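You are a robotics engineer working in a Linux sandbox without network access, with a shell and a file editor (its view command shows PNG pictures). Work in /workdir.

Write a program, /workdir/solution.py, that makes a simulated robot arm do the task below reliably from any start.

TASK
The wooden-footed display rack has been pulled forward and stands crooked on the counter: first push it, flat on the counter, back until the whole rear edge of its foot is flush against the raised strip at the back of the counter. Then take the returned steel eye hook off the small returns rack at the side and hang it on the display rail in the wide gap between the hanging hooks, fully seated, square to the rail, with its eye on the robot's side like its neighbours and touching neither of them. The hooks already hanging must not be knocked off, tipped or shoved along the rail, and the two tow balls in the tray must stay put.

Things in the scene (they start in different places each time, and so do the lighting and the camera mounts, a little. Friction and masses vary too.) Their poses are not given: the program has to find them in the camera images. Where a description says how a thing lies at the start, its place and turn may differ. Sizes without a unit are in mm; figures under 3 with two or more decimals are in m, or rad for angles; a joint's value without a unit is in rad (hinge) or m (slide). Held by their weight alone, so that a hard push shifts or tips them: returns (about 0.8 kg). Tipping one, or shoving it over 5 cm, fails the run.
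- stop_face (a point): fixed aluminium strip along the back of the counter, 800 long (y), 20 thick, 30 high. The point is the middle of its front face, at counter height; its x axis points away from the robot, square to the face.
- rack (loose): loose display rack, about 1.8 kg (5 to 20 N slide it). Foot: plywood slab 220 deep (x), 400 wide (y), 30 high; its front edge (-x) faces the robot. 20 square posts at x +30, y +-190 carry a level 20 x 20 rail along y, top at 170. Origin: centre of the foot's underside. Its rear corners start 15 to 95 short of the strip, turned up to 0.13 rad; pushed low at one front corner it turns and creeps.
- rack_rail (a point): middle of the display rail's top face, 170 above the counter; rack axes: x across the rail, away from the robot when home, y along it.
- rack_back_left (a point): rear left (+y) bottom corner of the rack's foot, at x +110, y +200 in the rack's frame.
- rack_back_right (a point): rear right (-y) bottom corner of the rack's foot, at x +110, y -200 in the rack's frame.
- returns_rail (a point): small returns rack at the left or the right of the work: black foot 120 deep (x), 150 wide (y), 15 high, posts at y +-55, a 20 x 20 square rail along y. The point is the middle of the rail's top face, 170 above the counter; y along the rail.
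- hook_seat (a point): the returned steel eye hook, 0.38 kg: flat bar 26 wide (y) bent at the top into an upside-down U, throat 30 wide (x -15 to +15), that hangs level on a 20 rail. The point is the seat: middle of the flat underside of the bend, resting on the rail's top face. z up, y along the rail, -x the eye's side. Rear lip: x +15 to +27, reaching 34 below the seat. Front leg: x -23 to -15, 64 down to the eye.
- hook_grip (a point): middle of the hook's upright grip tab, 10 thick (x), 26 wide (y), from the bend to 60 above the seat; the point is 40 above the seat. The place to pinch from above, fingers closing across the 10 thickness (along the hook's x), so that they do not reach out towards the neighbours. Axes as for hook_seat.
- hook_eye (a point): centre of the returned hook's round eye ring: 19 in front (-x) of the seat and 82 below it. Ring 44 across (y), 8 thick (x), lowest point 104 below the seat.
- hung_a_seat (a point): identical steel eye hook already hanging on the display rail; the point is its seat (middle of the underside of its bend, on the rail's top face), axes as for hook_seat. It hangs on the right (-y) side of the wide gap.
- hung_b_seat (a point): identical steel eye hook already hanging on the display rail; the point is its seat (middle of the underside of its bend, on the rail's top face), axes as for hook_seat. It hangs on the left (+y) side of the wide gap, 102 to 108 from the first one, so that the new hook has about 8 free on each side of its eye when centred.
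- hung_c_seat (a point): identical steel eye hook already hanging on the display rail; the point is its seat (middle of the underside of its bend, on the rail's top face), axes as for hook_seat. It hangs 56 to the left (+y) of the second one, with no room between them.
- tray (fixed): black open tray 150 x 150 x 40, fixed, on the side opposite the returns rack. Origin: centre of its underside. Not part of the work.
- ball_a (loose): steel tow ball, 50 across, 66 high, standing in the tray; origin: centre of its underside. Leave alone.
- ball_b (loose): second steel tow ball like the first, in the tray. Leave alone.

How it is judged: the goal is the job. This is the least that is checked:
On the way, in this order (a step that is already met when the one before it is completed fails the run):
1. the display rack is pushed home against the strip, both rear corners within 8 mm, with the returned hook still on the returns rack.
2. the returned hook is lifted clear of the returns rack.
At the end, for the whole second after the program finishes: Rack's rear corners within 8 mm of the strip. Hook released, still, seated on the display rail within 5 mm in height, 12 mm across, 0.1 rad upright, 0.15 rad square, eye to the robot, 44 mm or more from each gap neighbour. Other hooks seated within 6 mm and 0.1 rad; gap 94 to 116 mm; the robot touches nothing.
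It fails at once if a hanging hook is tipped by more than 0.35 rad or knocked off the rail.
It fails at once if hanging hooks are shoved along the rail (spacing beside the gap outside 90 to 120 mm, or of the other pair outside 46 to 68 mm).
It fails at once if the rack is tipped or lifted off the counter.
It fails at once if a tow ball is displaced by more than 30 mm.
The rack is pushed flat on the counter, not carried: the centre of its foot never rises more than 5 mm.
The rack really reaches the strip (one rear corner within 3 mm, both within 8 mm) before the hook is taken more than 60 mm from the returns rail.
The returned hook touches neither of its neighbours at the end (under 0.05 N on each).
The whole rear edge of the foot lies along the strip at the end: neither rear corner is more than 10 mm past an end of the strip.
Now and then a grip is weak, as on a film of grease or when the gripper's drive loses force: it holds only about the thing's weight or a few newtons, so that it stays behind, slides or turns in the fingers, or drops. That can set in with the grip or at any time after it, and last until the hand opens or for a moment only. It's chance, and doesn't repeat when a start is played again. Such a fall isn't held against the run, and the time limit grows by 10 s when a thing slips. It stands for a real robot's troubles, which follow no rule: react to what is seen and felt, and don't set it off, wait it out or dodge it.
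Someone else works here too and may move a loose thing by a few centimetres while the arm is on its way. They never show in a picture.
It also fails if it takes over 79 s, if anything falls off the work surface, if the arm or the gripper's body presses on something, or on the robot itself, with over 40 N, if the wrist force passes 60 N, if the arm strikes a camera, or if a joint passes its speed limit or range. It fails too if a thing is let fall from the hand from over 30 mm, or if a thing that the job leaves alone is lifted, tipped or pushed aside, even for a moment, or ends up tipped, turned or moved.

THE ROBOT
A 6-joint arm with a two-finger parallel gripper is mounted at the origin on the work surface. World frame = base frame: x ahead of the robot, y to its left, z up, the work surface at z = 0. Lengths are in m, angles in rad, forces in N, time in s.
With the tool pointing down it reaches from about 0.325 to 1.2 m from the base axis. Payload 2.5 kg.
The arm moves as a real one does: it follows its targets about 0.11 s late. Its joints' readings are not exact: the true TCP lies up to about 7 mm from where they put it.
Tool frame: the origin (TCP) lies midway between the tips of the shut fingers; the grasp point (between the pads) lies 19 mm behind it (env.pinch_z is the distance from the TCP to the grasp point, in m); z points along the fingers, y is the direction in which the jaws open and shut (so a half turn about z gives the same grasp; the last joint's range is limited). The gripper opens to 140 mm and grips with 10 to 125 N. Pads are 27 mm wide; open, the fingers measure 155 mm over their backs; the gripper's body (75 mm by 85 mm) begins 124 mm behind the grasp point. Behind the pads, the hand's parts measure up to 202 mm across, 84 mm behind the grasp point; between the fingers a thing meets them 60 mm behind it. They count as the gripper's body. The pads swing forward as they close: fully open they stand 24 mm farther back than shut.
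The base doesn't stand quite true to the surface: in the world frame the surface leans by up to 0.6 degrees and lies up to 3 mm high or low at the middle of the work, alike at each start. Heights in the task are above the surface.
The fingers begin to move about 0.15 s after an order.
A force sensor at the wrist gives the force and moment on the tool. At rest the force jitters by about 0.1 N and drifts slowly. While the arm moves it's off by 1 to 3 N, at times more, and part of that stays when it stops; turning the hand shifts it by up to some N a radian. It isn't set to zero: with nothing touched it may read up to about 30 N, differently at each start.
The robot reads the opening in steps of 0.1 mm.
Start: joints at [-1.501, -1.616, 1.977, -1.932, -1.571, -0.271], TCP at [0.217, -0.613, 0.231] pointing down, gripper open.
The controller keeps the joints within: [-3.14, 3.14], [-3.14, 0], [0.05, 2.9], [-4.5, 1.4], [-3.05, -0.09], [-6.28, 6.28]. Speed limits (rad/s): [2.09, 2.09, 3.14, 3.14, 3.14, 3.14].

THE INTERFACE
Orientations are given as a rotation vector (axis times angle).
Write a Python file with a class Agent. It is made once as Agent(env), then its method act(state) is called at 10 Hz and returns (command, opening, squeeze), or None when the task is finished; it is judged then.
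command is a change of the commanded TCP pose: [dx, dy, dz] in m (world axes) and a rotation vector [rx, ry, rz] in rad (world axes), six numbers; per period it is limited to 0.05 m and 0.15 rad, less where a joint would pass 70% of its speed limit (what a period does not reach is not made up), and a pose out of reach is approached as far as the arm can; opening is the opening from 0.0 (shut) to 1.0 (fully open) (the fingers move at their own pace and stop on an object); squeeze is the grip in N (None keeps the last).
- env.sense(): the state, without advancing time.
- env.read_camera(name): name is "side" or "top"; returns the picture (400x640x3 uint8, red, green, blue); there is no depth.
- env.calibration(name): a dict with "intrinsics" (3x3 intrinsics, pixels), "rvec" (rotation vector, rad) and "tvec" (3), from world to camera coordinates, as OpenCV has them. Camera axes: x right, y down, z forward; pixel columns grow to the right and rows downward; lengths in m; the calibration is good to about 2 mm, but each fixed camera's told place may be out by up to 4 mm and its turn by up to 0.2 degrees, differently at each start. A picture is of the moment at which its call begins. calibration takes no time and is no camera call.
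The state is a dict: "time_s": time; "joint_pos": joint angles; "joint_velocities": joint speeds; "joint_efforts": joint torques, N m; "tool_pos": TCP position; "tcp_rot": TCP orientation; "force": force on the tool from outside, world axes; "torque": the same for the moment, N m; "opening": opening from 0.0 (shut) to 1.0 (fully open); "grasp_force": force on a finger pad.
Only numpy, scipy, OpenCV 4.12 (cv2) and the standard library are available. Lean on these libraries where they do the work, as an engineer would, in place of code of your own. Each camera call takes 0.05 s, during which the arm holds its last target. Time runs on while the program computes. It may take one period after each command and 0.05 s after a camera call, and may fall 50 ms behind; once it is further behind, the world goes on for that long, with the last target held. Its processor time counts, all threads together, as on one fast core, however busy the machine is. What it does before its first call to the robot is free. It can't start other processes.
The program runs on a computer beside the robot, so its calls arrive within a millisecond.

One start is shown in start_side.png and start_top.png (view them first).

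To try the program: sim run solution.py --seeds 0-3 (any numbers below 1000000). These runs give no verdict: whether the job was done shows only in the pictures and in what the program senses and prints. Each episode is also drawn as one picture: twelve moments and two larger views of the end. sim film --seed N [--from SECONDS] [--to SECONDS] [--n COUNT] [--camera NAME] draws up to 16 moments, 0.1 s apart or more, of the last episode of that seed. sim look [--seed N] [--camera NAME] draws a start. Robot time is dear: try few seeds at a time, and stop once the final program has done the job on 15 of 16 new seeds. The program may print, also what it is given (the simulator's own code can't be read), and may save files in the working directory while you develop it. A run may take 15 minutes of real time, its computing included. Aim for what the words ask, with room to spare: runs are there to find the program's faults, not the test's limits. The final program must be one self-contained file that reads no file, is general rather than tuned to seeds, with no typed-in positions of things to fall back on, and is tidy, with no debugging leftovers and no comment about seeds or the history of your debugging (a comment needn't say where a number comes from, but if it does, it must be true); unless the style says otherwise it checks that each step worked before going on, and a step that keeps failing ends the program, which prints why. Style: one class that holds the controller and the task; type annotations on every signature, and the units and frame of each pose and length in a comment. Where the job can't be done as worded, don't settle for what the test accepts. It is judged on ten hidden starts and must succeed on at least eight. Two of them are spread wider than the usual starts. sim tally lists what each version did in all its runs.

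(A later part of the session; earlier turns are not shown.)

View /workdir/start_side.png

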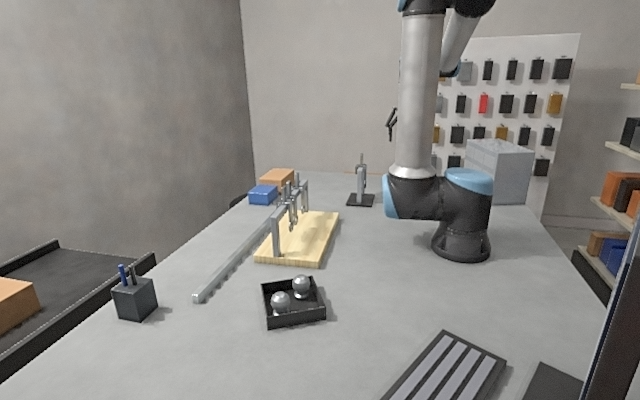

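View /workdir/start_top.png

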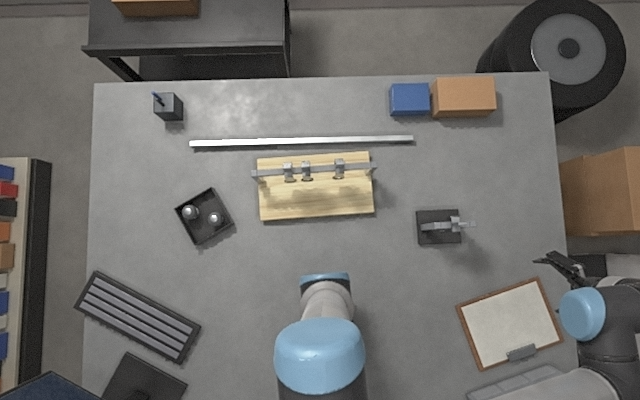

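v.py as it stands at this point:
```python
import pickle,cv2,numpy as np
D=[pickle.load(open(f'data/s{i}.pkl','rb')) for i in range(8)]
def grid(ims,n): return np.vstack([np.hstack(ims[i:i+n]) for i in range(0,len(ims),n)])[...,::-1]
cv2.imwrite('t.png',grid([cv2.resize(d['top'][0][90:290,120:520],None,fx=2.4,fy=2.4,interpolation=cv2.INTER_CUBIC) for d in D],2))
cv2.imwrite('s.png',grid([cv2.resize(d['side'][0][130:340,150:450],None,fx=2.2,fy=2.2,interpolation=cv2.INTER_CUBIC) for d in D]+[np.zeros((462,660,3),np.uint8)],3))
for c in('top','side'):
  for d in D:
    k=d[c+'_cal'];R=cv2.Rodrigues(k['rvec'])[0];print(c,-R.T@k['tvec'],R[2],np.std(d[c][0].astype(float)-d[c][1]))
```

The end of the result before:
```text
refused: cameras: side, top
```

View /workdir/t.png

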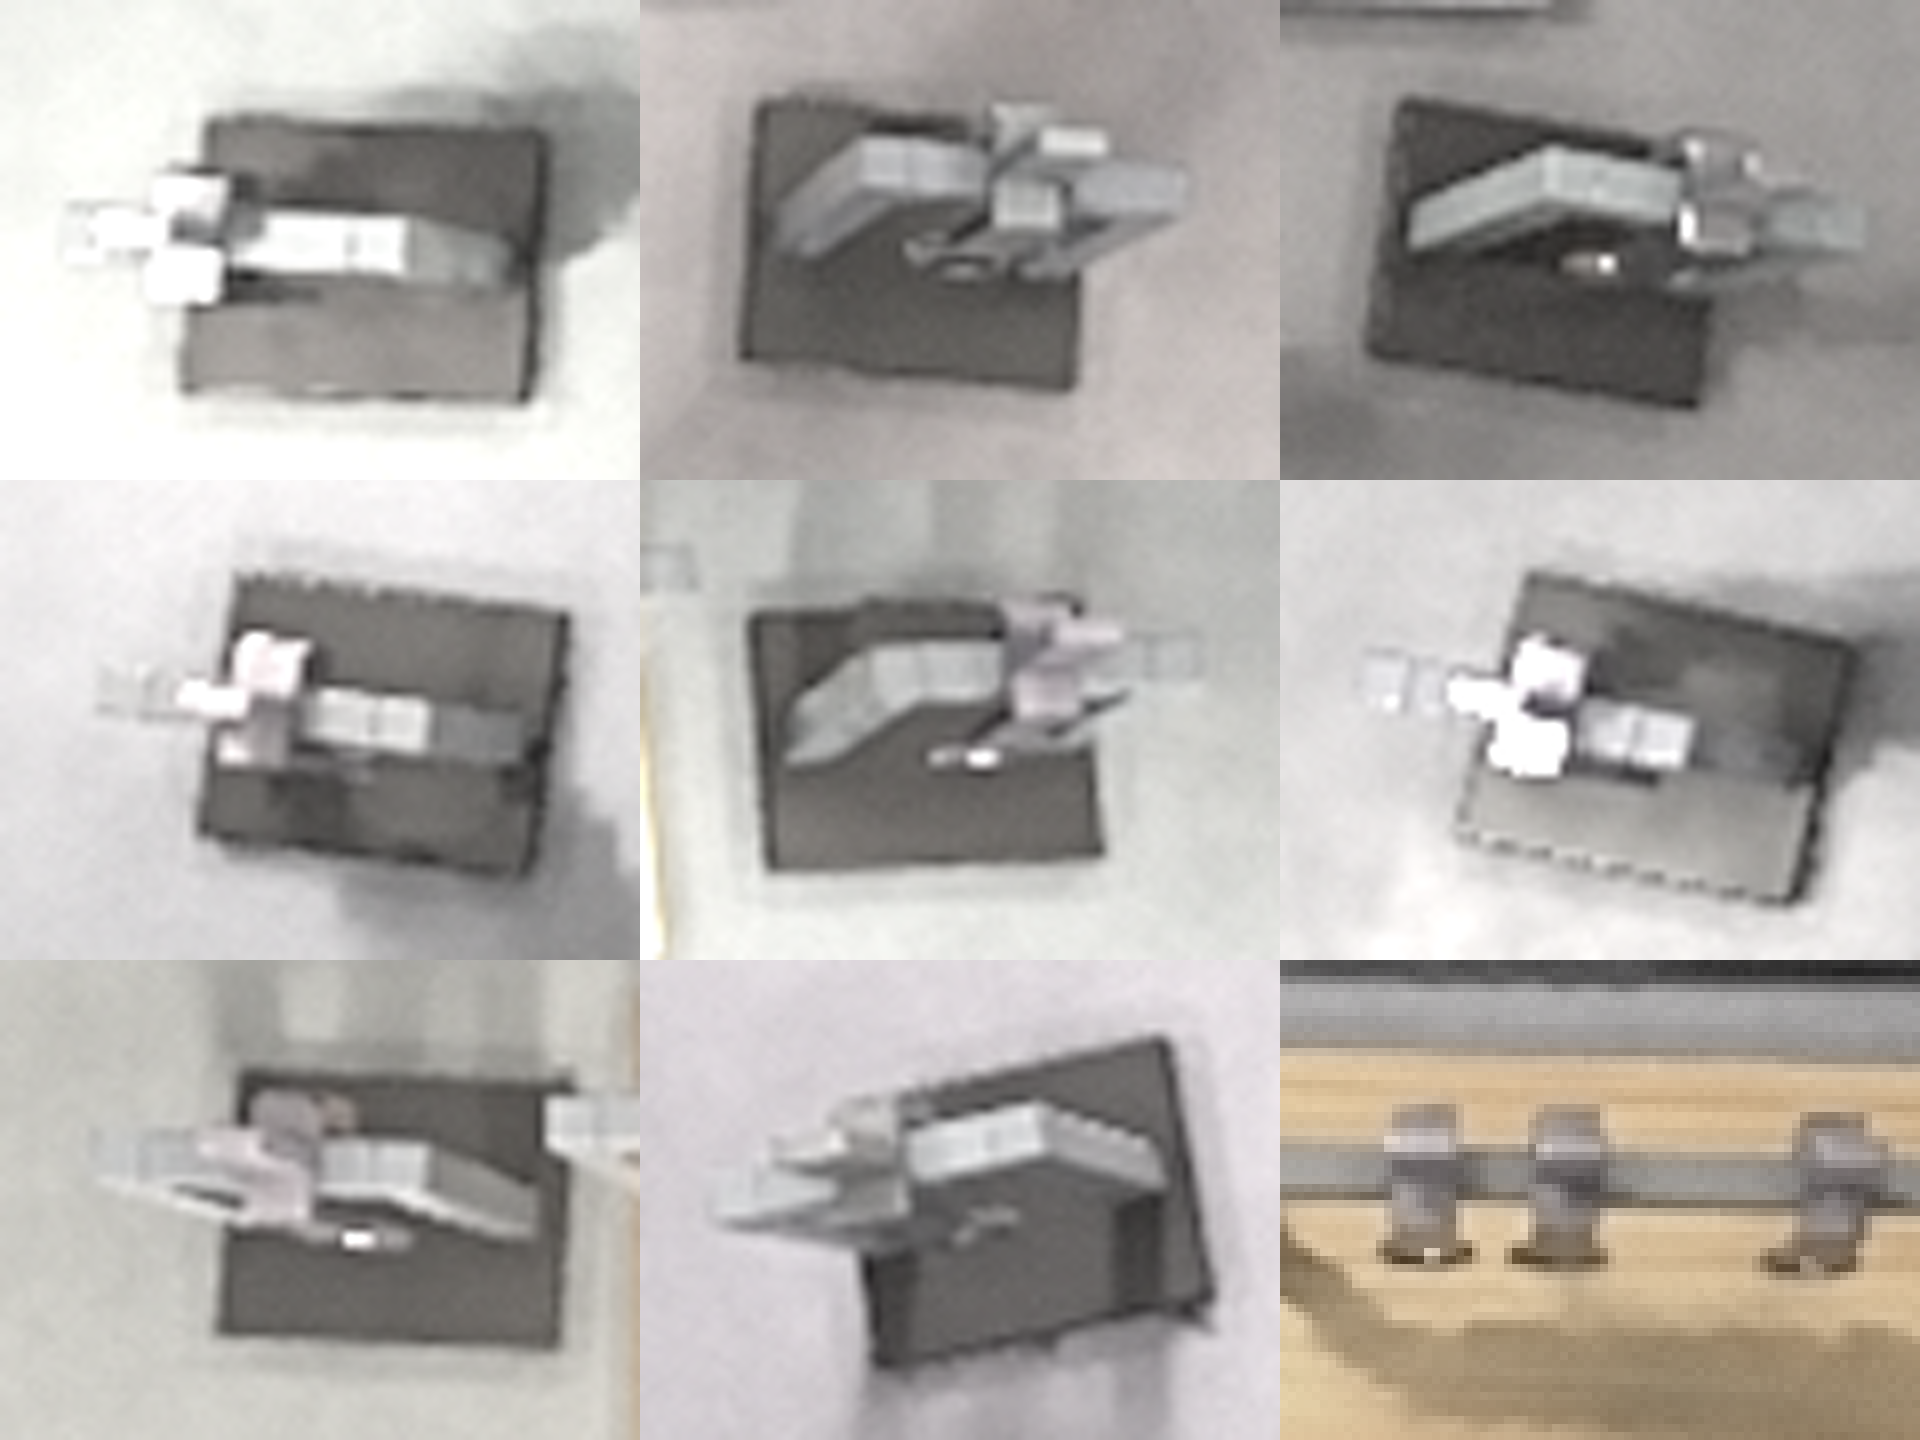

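```bash
cd /workdir; cat > vis.py <<'E'
import itertools, cv2, numpy as np
from scipy.optimize import minimize
from scipy.ndimage import maximum_filter
from scipy.spatial.transform import Rotation as Rot
def B(*rows): return np.array(rows,float).reshape(-1,3,2)/1000
RACK=B((-110,110,-200,200,0,30),(20,40,-200,-180,30,150),(20,40,180,200,30,150),(20,40,-200,200,150,170))
RET=B((-60,60,-75,75,0,15),(-10,10,-65,-45,15,150),(-10,10,45,65,15,150),(-10,10,-65,65,150,170))
STRIP=B((0,20,-400,400,0,30))
HOOK=B((-23,27,-13,13,0,10),(15,27,-13,13,-34,0),(-23,-15,-13,13,-64,0),(-5,5,-13,13,10,60))
def view(ims,cal):
    im=np.mean(ims,0).astype(np.float32)
    g=im.mean(2); s=np.median(g[120:300,180:460])
    f=np.dstack([g,1.5*(im[...,0]-im[...,2])])/s
    R=cv2.Rodrigues(cal['rvec'])[0]
    gr=np.dstack([cv2.Scharr(f,-1,1,0),cv2.Scharr(f,-1,0,1)])/32
    return dict(im=im,g=g/s,grad=gr,P=cal['intrinsics']@np.c_[R,cal['tvec']],eye=-R.T@cal['tvec'])
def proj(v,p):
    q=p@v['P'][:,:3].T+v['P'][:,3]; return q[...,:2]/q[...,2:]
def place(pose,p):
    pose=np.asarray(pose); c,s=np.cos(pose[...,3,None]),np.sin(pose[...,3,None])
    return np.stack([pose[...,0,None]+c*p[:,0]-s*p[:,1],pose[...,1,None]+s*p[:,0]+c*p[:,1],pose[...,2,None]+p[:,2]],-1)
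def local(pose,p): return (p-pose[:3])@Rot.from_euler('z',pose[3]).as_matrix()
def edges(boxes,step,ring=False):
    P=[];T=[]
    for b in boxes:
        for a in range(3):
            n=max(1,round((b[a,1]-b[a,0])/step)); t=b[a,0]+(np.arange(n)+.5)/n*(b[a,1]-b[a,0])
            for i,j in itertools.product((0,1),repeat=2):
                p=np.zeros((n,3));p[:,a]=t;p[:,(a+1)%3]=b[(a+1)%3,i];p[:,(a+2)%3]=b[(a+2)%3,j]
                P.append(p);T.append(np.tile(np.eye(3)[a],(n,1)))
    P=np.vstack(P);T=np.vstack(T)
    # true edges: an odd number of the four quadrants round them is solid
    cnt=0
    for i,j in itertools.product((-1,1),repeat=2):
        q=P+3e-4*(i*np.roll(T,1,1)+j*np.roll(T,2,1))
        cnt=cnt+((q[:,None]>boxes[:,:,0])&(q[:,None]<boxes[:,:,1])).all(2).any(1)
    return P[cnt%2==1],T[cnt%2==1]
def hidden(eye,p,boxes):
    d=eye-p; d=np.where(abs(d)<1e-9,1e-9,d)
    t0=(boxes[:,:,0]+3e-4-p[:,None])/d[:,None]; t1=(boxes[:,:,1]-3e-4-p[:,None])/d[:,None]
    return (np.maximum(np.minimum(t0,t1).max(2),0)<np.maximum(t0,t1).min(2)).any(1)
def outline(v,boxes,pose,step,others=()):
    p,t=edges(boxes,step)
    if boxes is HOOK:
        a=np.linspace(0,2*np.pi,int(.14/step),endpoint=False); u=np.c_[0*a,np.cos(a),np.sin(a)]; tt=np.c_[0*a,-np.sin(a),np.cos(a)]
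        c=np.array([-.019,0,-.082])+.018*u
        n=np.cross(tt,local(pose,v['eye'])-c); n/=np.linalg.norm(n,axis=1,keepdims=True)
        p=np.vstack([p,c+.004*n,c-.004*n]);t=np.vstack([t,tt,tt])
    w=place(pose,p); ok=np.ones(len(p),bool)
    for b,q in ((boxes,pose),*others): ok&=~hidden(local(q,v['eye']),local(q,w),b)
    d=(proj(v,place(pose,p+1e-3*t))-proj(v,w))[ok]; L=np.linalg.norm(d,axis=1)
    return p[ok],np.c_[-d[:,1],d[:,0]]/L[:,None],L/L.sum()
def score(v,o,poses):
    p,n,w=o
    uv=proj(v,place(np.atleast_2d(poses),p)).astype(np.float32)
    g=cv2.remap(v['grad'],uv,None,cv2.INTER_CUBIC)
    n=n.astype(np.float32)
    a=np.hypot(g[...,0]*n[:,0]+g[...,2]*n[:,1],g[...,1]*n[:,0]+g[...,3]*n[:,1])
    b=np.hypot(g[...,0]*n[:,1]-g[...,2]*n[:,0],g[...,1]*n[:,1]-g[...,3]*n[:,0])
    return (np.log1p(a/.04)-.5*np.log1p(b/.04))@w
def fit(v,boxes,pose,span,step,others=()):
    pose=np.array(pose,float); size=np.ptp(boxes[:,1])/2
    unit=np.array([1,1,1,1/size]); span=np.array(span,float)
    for res in (.003,.001,.0003):
        o=outline(v,boxes,pose,step,others)
        ax=[np.arange(-np.ceil(s/(res*u)),np.ceil(s/(res*u))+1)*res*u for s,u in zip(span,unit)]
        g=np.stack(np.meshgrid(*ax),-1).reshape(-1,4)
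        g[:,:2]=g[:,:2]@Rot.from_euler('z',pose[3]).as_matrix()[:2,:2].T
        s=score(v,o,pose+g); pose=pose+g[s.argmax()]
        span=(span>0)*res*unit*.89
    return pose,s.max()
def rect(v,z,res=.004):
    xs=np.arange(.3,1.05,res);ys=np.arange(-.8,.8,res)
    g=np.stack(np.meshgrid(xs,ys,[z],indexing='ij'),-1)[:,:,0]
    return cv2.remap(v['im'],proj(v,g).astype(np.float32),None,cv2.INTER_LINEAR),g
def find_rack(v):
    im,g=rect(v,.03); r,gr,b=cv2.split(im+1)
    m=((r-b)/r>.2)&((gr-b)/r>.12)
    m=cv2.morphologyEx(m.astype(np.uint8),cv2.MORPH_CLOSE,np.ones((11,11),np.uint8))
    n,l=cv2.connectedComponents(m); best=None
    for k in range(1,n):
        c,(w,h),a=cv2.minAreaRect(g[l==k][:,:2].astype(np.float32))
        e=abs(min(w,h)-.22)+abs(max(w,h)-.4)
        if best is None or e<best[0]: best=(e,[*c,0,np.radians((a+45)%90-45)])
    return fit(v,RACK,best[1],(.008,.008,0,.03),.008)+(best[0],)
def find_strip(v,rack):
    o=outline(v,STRIP,np.array([rack[0]+.16,rack[1],0,0]),.03)
    g=np.stack(np.meshgrid(rack[0]+np.arange(.1,.27,.002),rack[1],0,np.arange(-.12,.12,.005)),-1).reshape(-1,4)
    p=g[score(v,o,g).argmax()]
    p,s=fit(v,STRIP,p,(0,.2,0,0),.008)
    return fit(v,STRIP,p,(.003,.003,0,.005),.008)
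def find_ret(v,rack):
    im,g=rect(v,.015); L=np.log(im.mean(2)+5)
    d=cv2.blur(L,(45,39))*45*39-cv2.blur(L,(35,29))*35*29
    d=d/(45*39-35*29)-cv2.blur(L,(35,29))
    d[(abs(g[...,1]-rack[1])<.24)|(abs(g[...,1])>.72)|(g[...,0]>rack[0]+.2)|(g[...,0]<.35)]=0
    pk=np.argwhere((d==maximum_filter(d,25))&(d>.05)); pk=pk[np.argsort(-d[tuple(pk.T)])][:4]
    out=[]
    for i,j in pk:
        p=np.array([*g[i,j,:2],0,0]); c=[]
        for yaw in (-.3,0,.3):
            p[3]=yaw; c.append(fit(v,RET,p,(.018,.024,0,.14),.012))
        out.append(max(c,key=lambda a:a[1])+(d[i,j],))
    print([ (np.round(o[0],2).tolist(),round(o[1],2),round(float(o[2]),2)) for o in out])
    p=max(out,key=lambda a:a[1])[0]
    return fit(v,RET,p,(.003,.003,0,.03),.004)
def draw(v,items,c,hw,hh,k):
    u0,v0=(proj(v,c)-[hw,hh]).astype(int)
    im=cv2.resize(np.clip(v['im'][v0:v0+2*hh,u0:u0+2*hw]*130/np.median(v['im'][120:300,180:460]),0,255).astype(np.uint8),None,fx=k,fy=k,interpolation=cv2.INTER_CUBIC)
    for b,p in items:
        o=outline(v,b,p,.003,[i for i in items if i[1] is not p])
        for q in (proj(v,place(p,o[0]))-[u0,v0]+.5)*k-.5: cv2.circle(im,tuple(int(round(x)) for x in q),1,(255,0,0) if b is HOOK else (0,200,0),-1)
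    return im
def grid(ims,n):
    ims=ims+[ims[0]*0]*(-len(ims)%n)
    return np.vstack([np.hstack(ims[i:i+n]) for i in range(0,len(ims),n)])[...,::-1]
if __name__=='__main__':
    import pickle,time
    np.set_printoptions(precision=4,suppress=True)
    A=[];C=[];S=[]
    for i in range(8):
        d=pickle.load(open(f'data/s{i}.pkl','rb')); t=time.process_time()
        v=view(d['top'],d['top_cal']); r=find_rack(v); rack=r[0]; st=find_strip(v,rack); rt=find_ret(v,rack); ret=rt[0]
        h=fit(v,HOOK,ret+[0,0,.17,0],(.003,.03,0,0),.003,[(RET,ret)])
        print(i,r,st,rt,local(ret,h[0][:3]),h[1],time.process_time()-t)
        ys=np.arange(-.17,.17,.001); sc=[]
        for y in ys[::20]:
            p=np.r_[place(rack,np.array([[.03,y+.01,.17]]))[0],rack[3]]; o=outline(v,HOOK,p,.003,[(RACK,rack)])
            sc.append(score(v,o,np.c_[place(p,np.array([[0,k,0] for k in np.arange(-10,10)*.001])),np.full(20,p[3])]))
        sc=np.concatenate(sc)
        a,gp=max(((a,gp) for gp in range(98,113) for a in range(len(sc)-gp-56)),key=lambda k:sc[k[0]]+sc[k[0]+k[1]]+sc[k[0]+k[1]+56])
        H=[fit(v,HOOK,np.r_[place(rack,np.array([[.03,ys[k],.17]]))[0],rack[3]],(.003,.003,0,0),.003,[(RACK,rack)]) for k in (a,a+gp,a+gp+56)]
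        print('   ',[(local(rack,x[0][:3])[:2],round(x[1],2)) for x in H],np.diff([local(rack,x[0][:3])[1] for x in H]))
        print('   z free',fit(v,RACK,rack,(.003,.003,.012,0),.008)[0][2],fit(v,RET,ret,(.006,.006,.012,0),.004)[0][2])
        items=[(RACK,rack),(STRIP,st[0]),(RET,ret),(HOOK,h[0])]+[(HOOK,x[0]) for x in H]
        A.append(draw(v,items,ret[:3]+[0,0,.08],40,30,8)); C.append(draw(v,items,rack[:3]+[0.06,0,.03],80,45,6))
        S.append(draw(view(d['side'],d['side_cal']),items,ret[:3]+[0,0,.1],50,70,5))
    cv2.imwrite('a.png',grid(A,3));cv2.imwrite('c.png',grid(C,2));cv2.imwrite('s.png',grid(S,4))
E
OMP_NUM_THREADS=1 python3 vis.py
```

View /workdir/a.png

View /workdir/c.png

View /workdir/s.png

```text
[([0.54, -0.36, 0.0, 0.06], np.float64(0.45), 0.37), ([0.42, 0.41, 0.0, -0.03], np.float64(1.18), 0.36), ([0.5, -0.29, 0.0, 0.06], np.float64(0.75), 0.34), ([0.65, 0.27, 0.0, -0.03], np.float64(0.46), 0.08)]
0 (array([ 0.5282, -0.0063,  0.    ,  0.0244]), np.float64(1.2972668465162498), 0.004204576015472389) (array([ 0.7042, -0.038 ,  0.    , -0.0007]), np.float64(1.6999093210204692)) (array([ 0.4197,  0.4111,  0.    , -0.0307]), np.float64(1.1457082899901774)) [0.0007 0.0153 0.17  ] 1.1386074802920645 0.5879416259999999
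    [(array([ 0.0313, -0.0823]), np.float64(0.72)), (array([0.0313, 0.0207]), np.float64(0.73)), (array([0.026 , 0.0777]), np.float64(0.78))] [0.103 0.057]
   z free -0.009600000000000001 0.006600000000000001
[([0.48, 0.43, 0.0, 0.02], np.float64(0.69), 0.43), ([0.43, 0.45, 0.0, 0.04], np.float64(0.8), 0.36), ([0.53, -0.33, 0.0, -0.09], np.float64(0.61), 0.33), ([0.65, -0.17, 0.0, 0.12], np.float64(0.64), 0.14)]
1 (array([0.523 , 0.0972, 0.    , 0.0868]), np.float64(1.5278625433134536), 0.01586944639682772) (array([0.6753, 0.118 , 0.    , 0.0008]), np.float64(1.8458737373097187)) (array([0.4259, 0.4499, 0.    , 0.04  ]), np.float64(0.8106676903238849)) [ 0.0069 -0.0259  0.17  ] 0.409334905192991 0.5490188970000001
    [(array([ 0.03  , -0.0803]), np.float64(0.82)), (array([0.028 , 0.0243]), np.float64(0.89)), (array([0.0283, 0.08  ]), np.float64(0.97))] [0.1046 0.0557]
   z free -0.0057 0.0129
[([0.52, 0.46, 0.0, 0.48], np.float64(0.69), 0.38), ([0.5, -0.47, 0.0, 0.13], np.float64(0.57), 0.37), ([0.46, 0.4, 0.0, 0.5], np.float64(0.71), 0.29), ([0.59, 0.2, 0.0, 0.01], np.float64(0.7), 0.17)]
2 (array([ 0.4558, -0.0702,  0.    , -0.0822]), np.float64(1.6114131246423726), 0.0156520354747772) (array([ 0.6301, -0.0795,  0.    , -0.0007]), np.float64(1.7181530163968772)) (array([0.4601, 0.3953, 0.    , 0.5173]), np.float64(0.7212893081379552)) [ 0.0069 -0.0117  0.17  ] 0.5466413307150226 0.5536440590000002
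    [(array([ 0.026 , -0.1113]), np.float64(0.87)), (array([ 0.0263, -0.009 ]), np.float64(0.83)), (array([0.0257, 0.047 ]), np.float64(0.83))] [0.1023 0.056 ]
   z free -0.0069 0.0015999999999999999
[([0.39, 0.4, 0.0, -0.09], np.float64(1.19), 0.39), ([0.52, -0.36, 0.0, 0.17], np.float64(0.54), 0.34), ([0.43, -0.4, 0.0, -0.41], np.float64(0.41), 0.33), ([0.51, -0.43, 0.0, -0.26], np.float64(0.41), 0.33)]
3 (array([ 0.5397, -0.063 ,  0.    , -0.0077]), np.float64(1.452405711349973), 0.0025729912519455167) (array([ 0.7014, -0.023 ,  0.    , -0.0015]), np.float64(1.5972929260002442)) (array([ 0.393 ,  0.3968,  0.    , -0.088 ]), np.float64(1.1957687743263046)) [ 0.003  -0.0007  0.17  ] 1.0045989447412376 0.5765003480000002
    [(array([ 0.0276, -0.0567]), np.float64(0.88)), (array([0.027 , 0.0473]), np.float64(0.97)), (array([0.027 , 0.1037]), np.float64(0.91))] [0.104  0.0564]
   z free -0.0099 0.009100000000000002
[([0.42, 0.38, 0.0, -0.31], np.float64(0.63), 0.44), ([0.57, -0.35, 0.0, 0.05], np.float64(1.16), 0.4), ([0.45, 0.37, 0.0, -0.31], np.float64(0.6), 0.32), ([0.7, 0.25, 0.0, -0.01], np.float64(0.57), 0.11)]
4 (array([ 0.5587, -0.0226,  0.    ,  0.0768]), np.float64(1.3322080019199691), 0.015562676191329977) (array([ 0.7331, -0.0306,  0.    , -0.005 ]), np.float64(1.6697206717084656)) (array([ 0.5666, -0.352 ,  0.    ,  0.0573]), np.float64(1.1491370288287037)) [-0.0007 -0.0007  0.17  ] 0.817502041715725 0.5073109359999997
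    [(array([ 0.027 , -0.0393]), np.float64(0.84)), (array([0.0303, 0.0636]), np.float64(0.95)), (array([0.03 , 0.119]), np.float64(0.77))] [0.1029 0.0554]
   z free -0.0066 0.0
[([0.44, 0.45, 0.0, -0.26], np.float64(0.97), 0.38), ([0.48, -0.45, 0.0, -0.4], np.float64(0.6), 0.3), ([0.43, -0.5, 0.0, 0.24], np.float64(0.46), 0.28), ([0.46, -0.39, 0.0, -0.16], np.float64(0.49), 0.27)]
5 (array([ 0.5289, -0.1084,  0.    , -0.0268]), np.float64(1.3313692241276727), 0.0034750181436538907) (array([ 0.6981, -0.0611,  0.    , -0.005 ]), np.float64(1.6814853729486037)) (array([ 0.4397,  0.4478,  0.    , -0.212 ]), np.float64(0.9102742040438877)) [ 0.0024 -0.0057  0.17  ] 1.4519992218749445 0.5728658300000005
    [(array([ 0.0296, -0.14  ]), np.float64(0.86)), (array([ 0.0293, -0.0373]), np.float64(0.69)), (array([0.0303, 0.0193]), np.float64(0.75))] [0.1027 0.0566]
   z free -0.0099 0.0149
[([0.52, 0.44, 0.0, -0.02], np.float64(1.23), 0.34), ([0.41, -0.3, 0.0, -0.26], np.float64(0.74), 0.28), ([0.44, -0.31, 0.0, -0.21], np.float64(0.55), 0.24), ([0.65, 0.43, 0.0, 0.0], np.float64(0.37), 0.11)]
6 (array([0.5141, 0.1319, 0.    , 0.0493]), np.float64(1.2720582082917047), 0.011242606043815634) (array([0.6814, 0.0842, 0.    , 0.0025]), np.float64(1.6273990251452455)) (array([ 0.518 ,  0.4436,  0.    , -0.0267]), np.float64(1.2333120931627224)) [-0.001  -0.0126  0.17  ] 0.9746165495440582 0.514202225
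    [(array([ 0.0257, -0.0623]), np.float64(0.86)), (array([0.027, 0.043]), np.float64(0.89)), (array([0.025 , 0.1007]), np.float64(0.75))] [0.1053 0.0577]
   z free -0.0069 -0.0039
[([0.36, -0.4, 0.0, -0.34], np.float64(0.55), 0.42), ([0.41, 0.47, 0.0, 0.22], np.float64(0.7), 0.4), ([0.58, -0.2, 0.0, 0.04], np.float64(0.57), 0.18), ([0.58, 0.35, 0.0, -0.01], np.float64(0.67), 0.16)]
7 (array([ 0.4482,  0.0819,  0.    , -0.1292]), np.float64(1.4378199897892296), 0.008209417462348961) (array([0.6186, 0.1016, 0.    , 0.0018]), np.float64(1.8821284999583008)) (array([0.4145, 0.4755, 0.    , 0.232 ]), np.float64(0.6989413957154748)) [ 0.002  -0.0007  0.17  ] 0.3592637964379918 0.5187116099999995
    [(array([ 0.029, -0.05 ]), np.float64(1.09)), (array([0.029, 0.053]), np.float64(1.06)), (array([0.0287, 0.1083]), np.float64(1.1))] [0.103  0.0553]
   z free -0.0114 -0.0039
```

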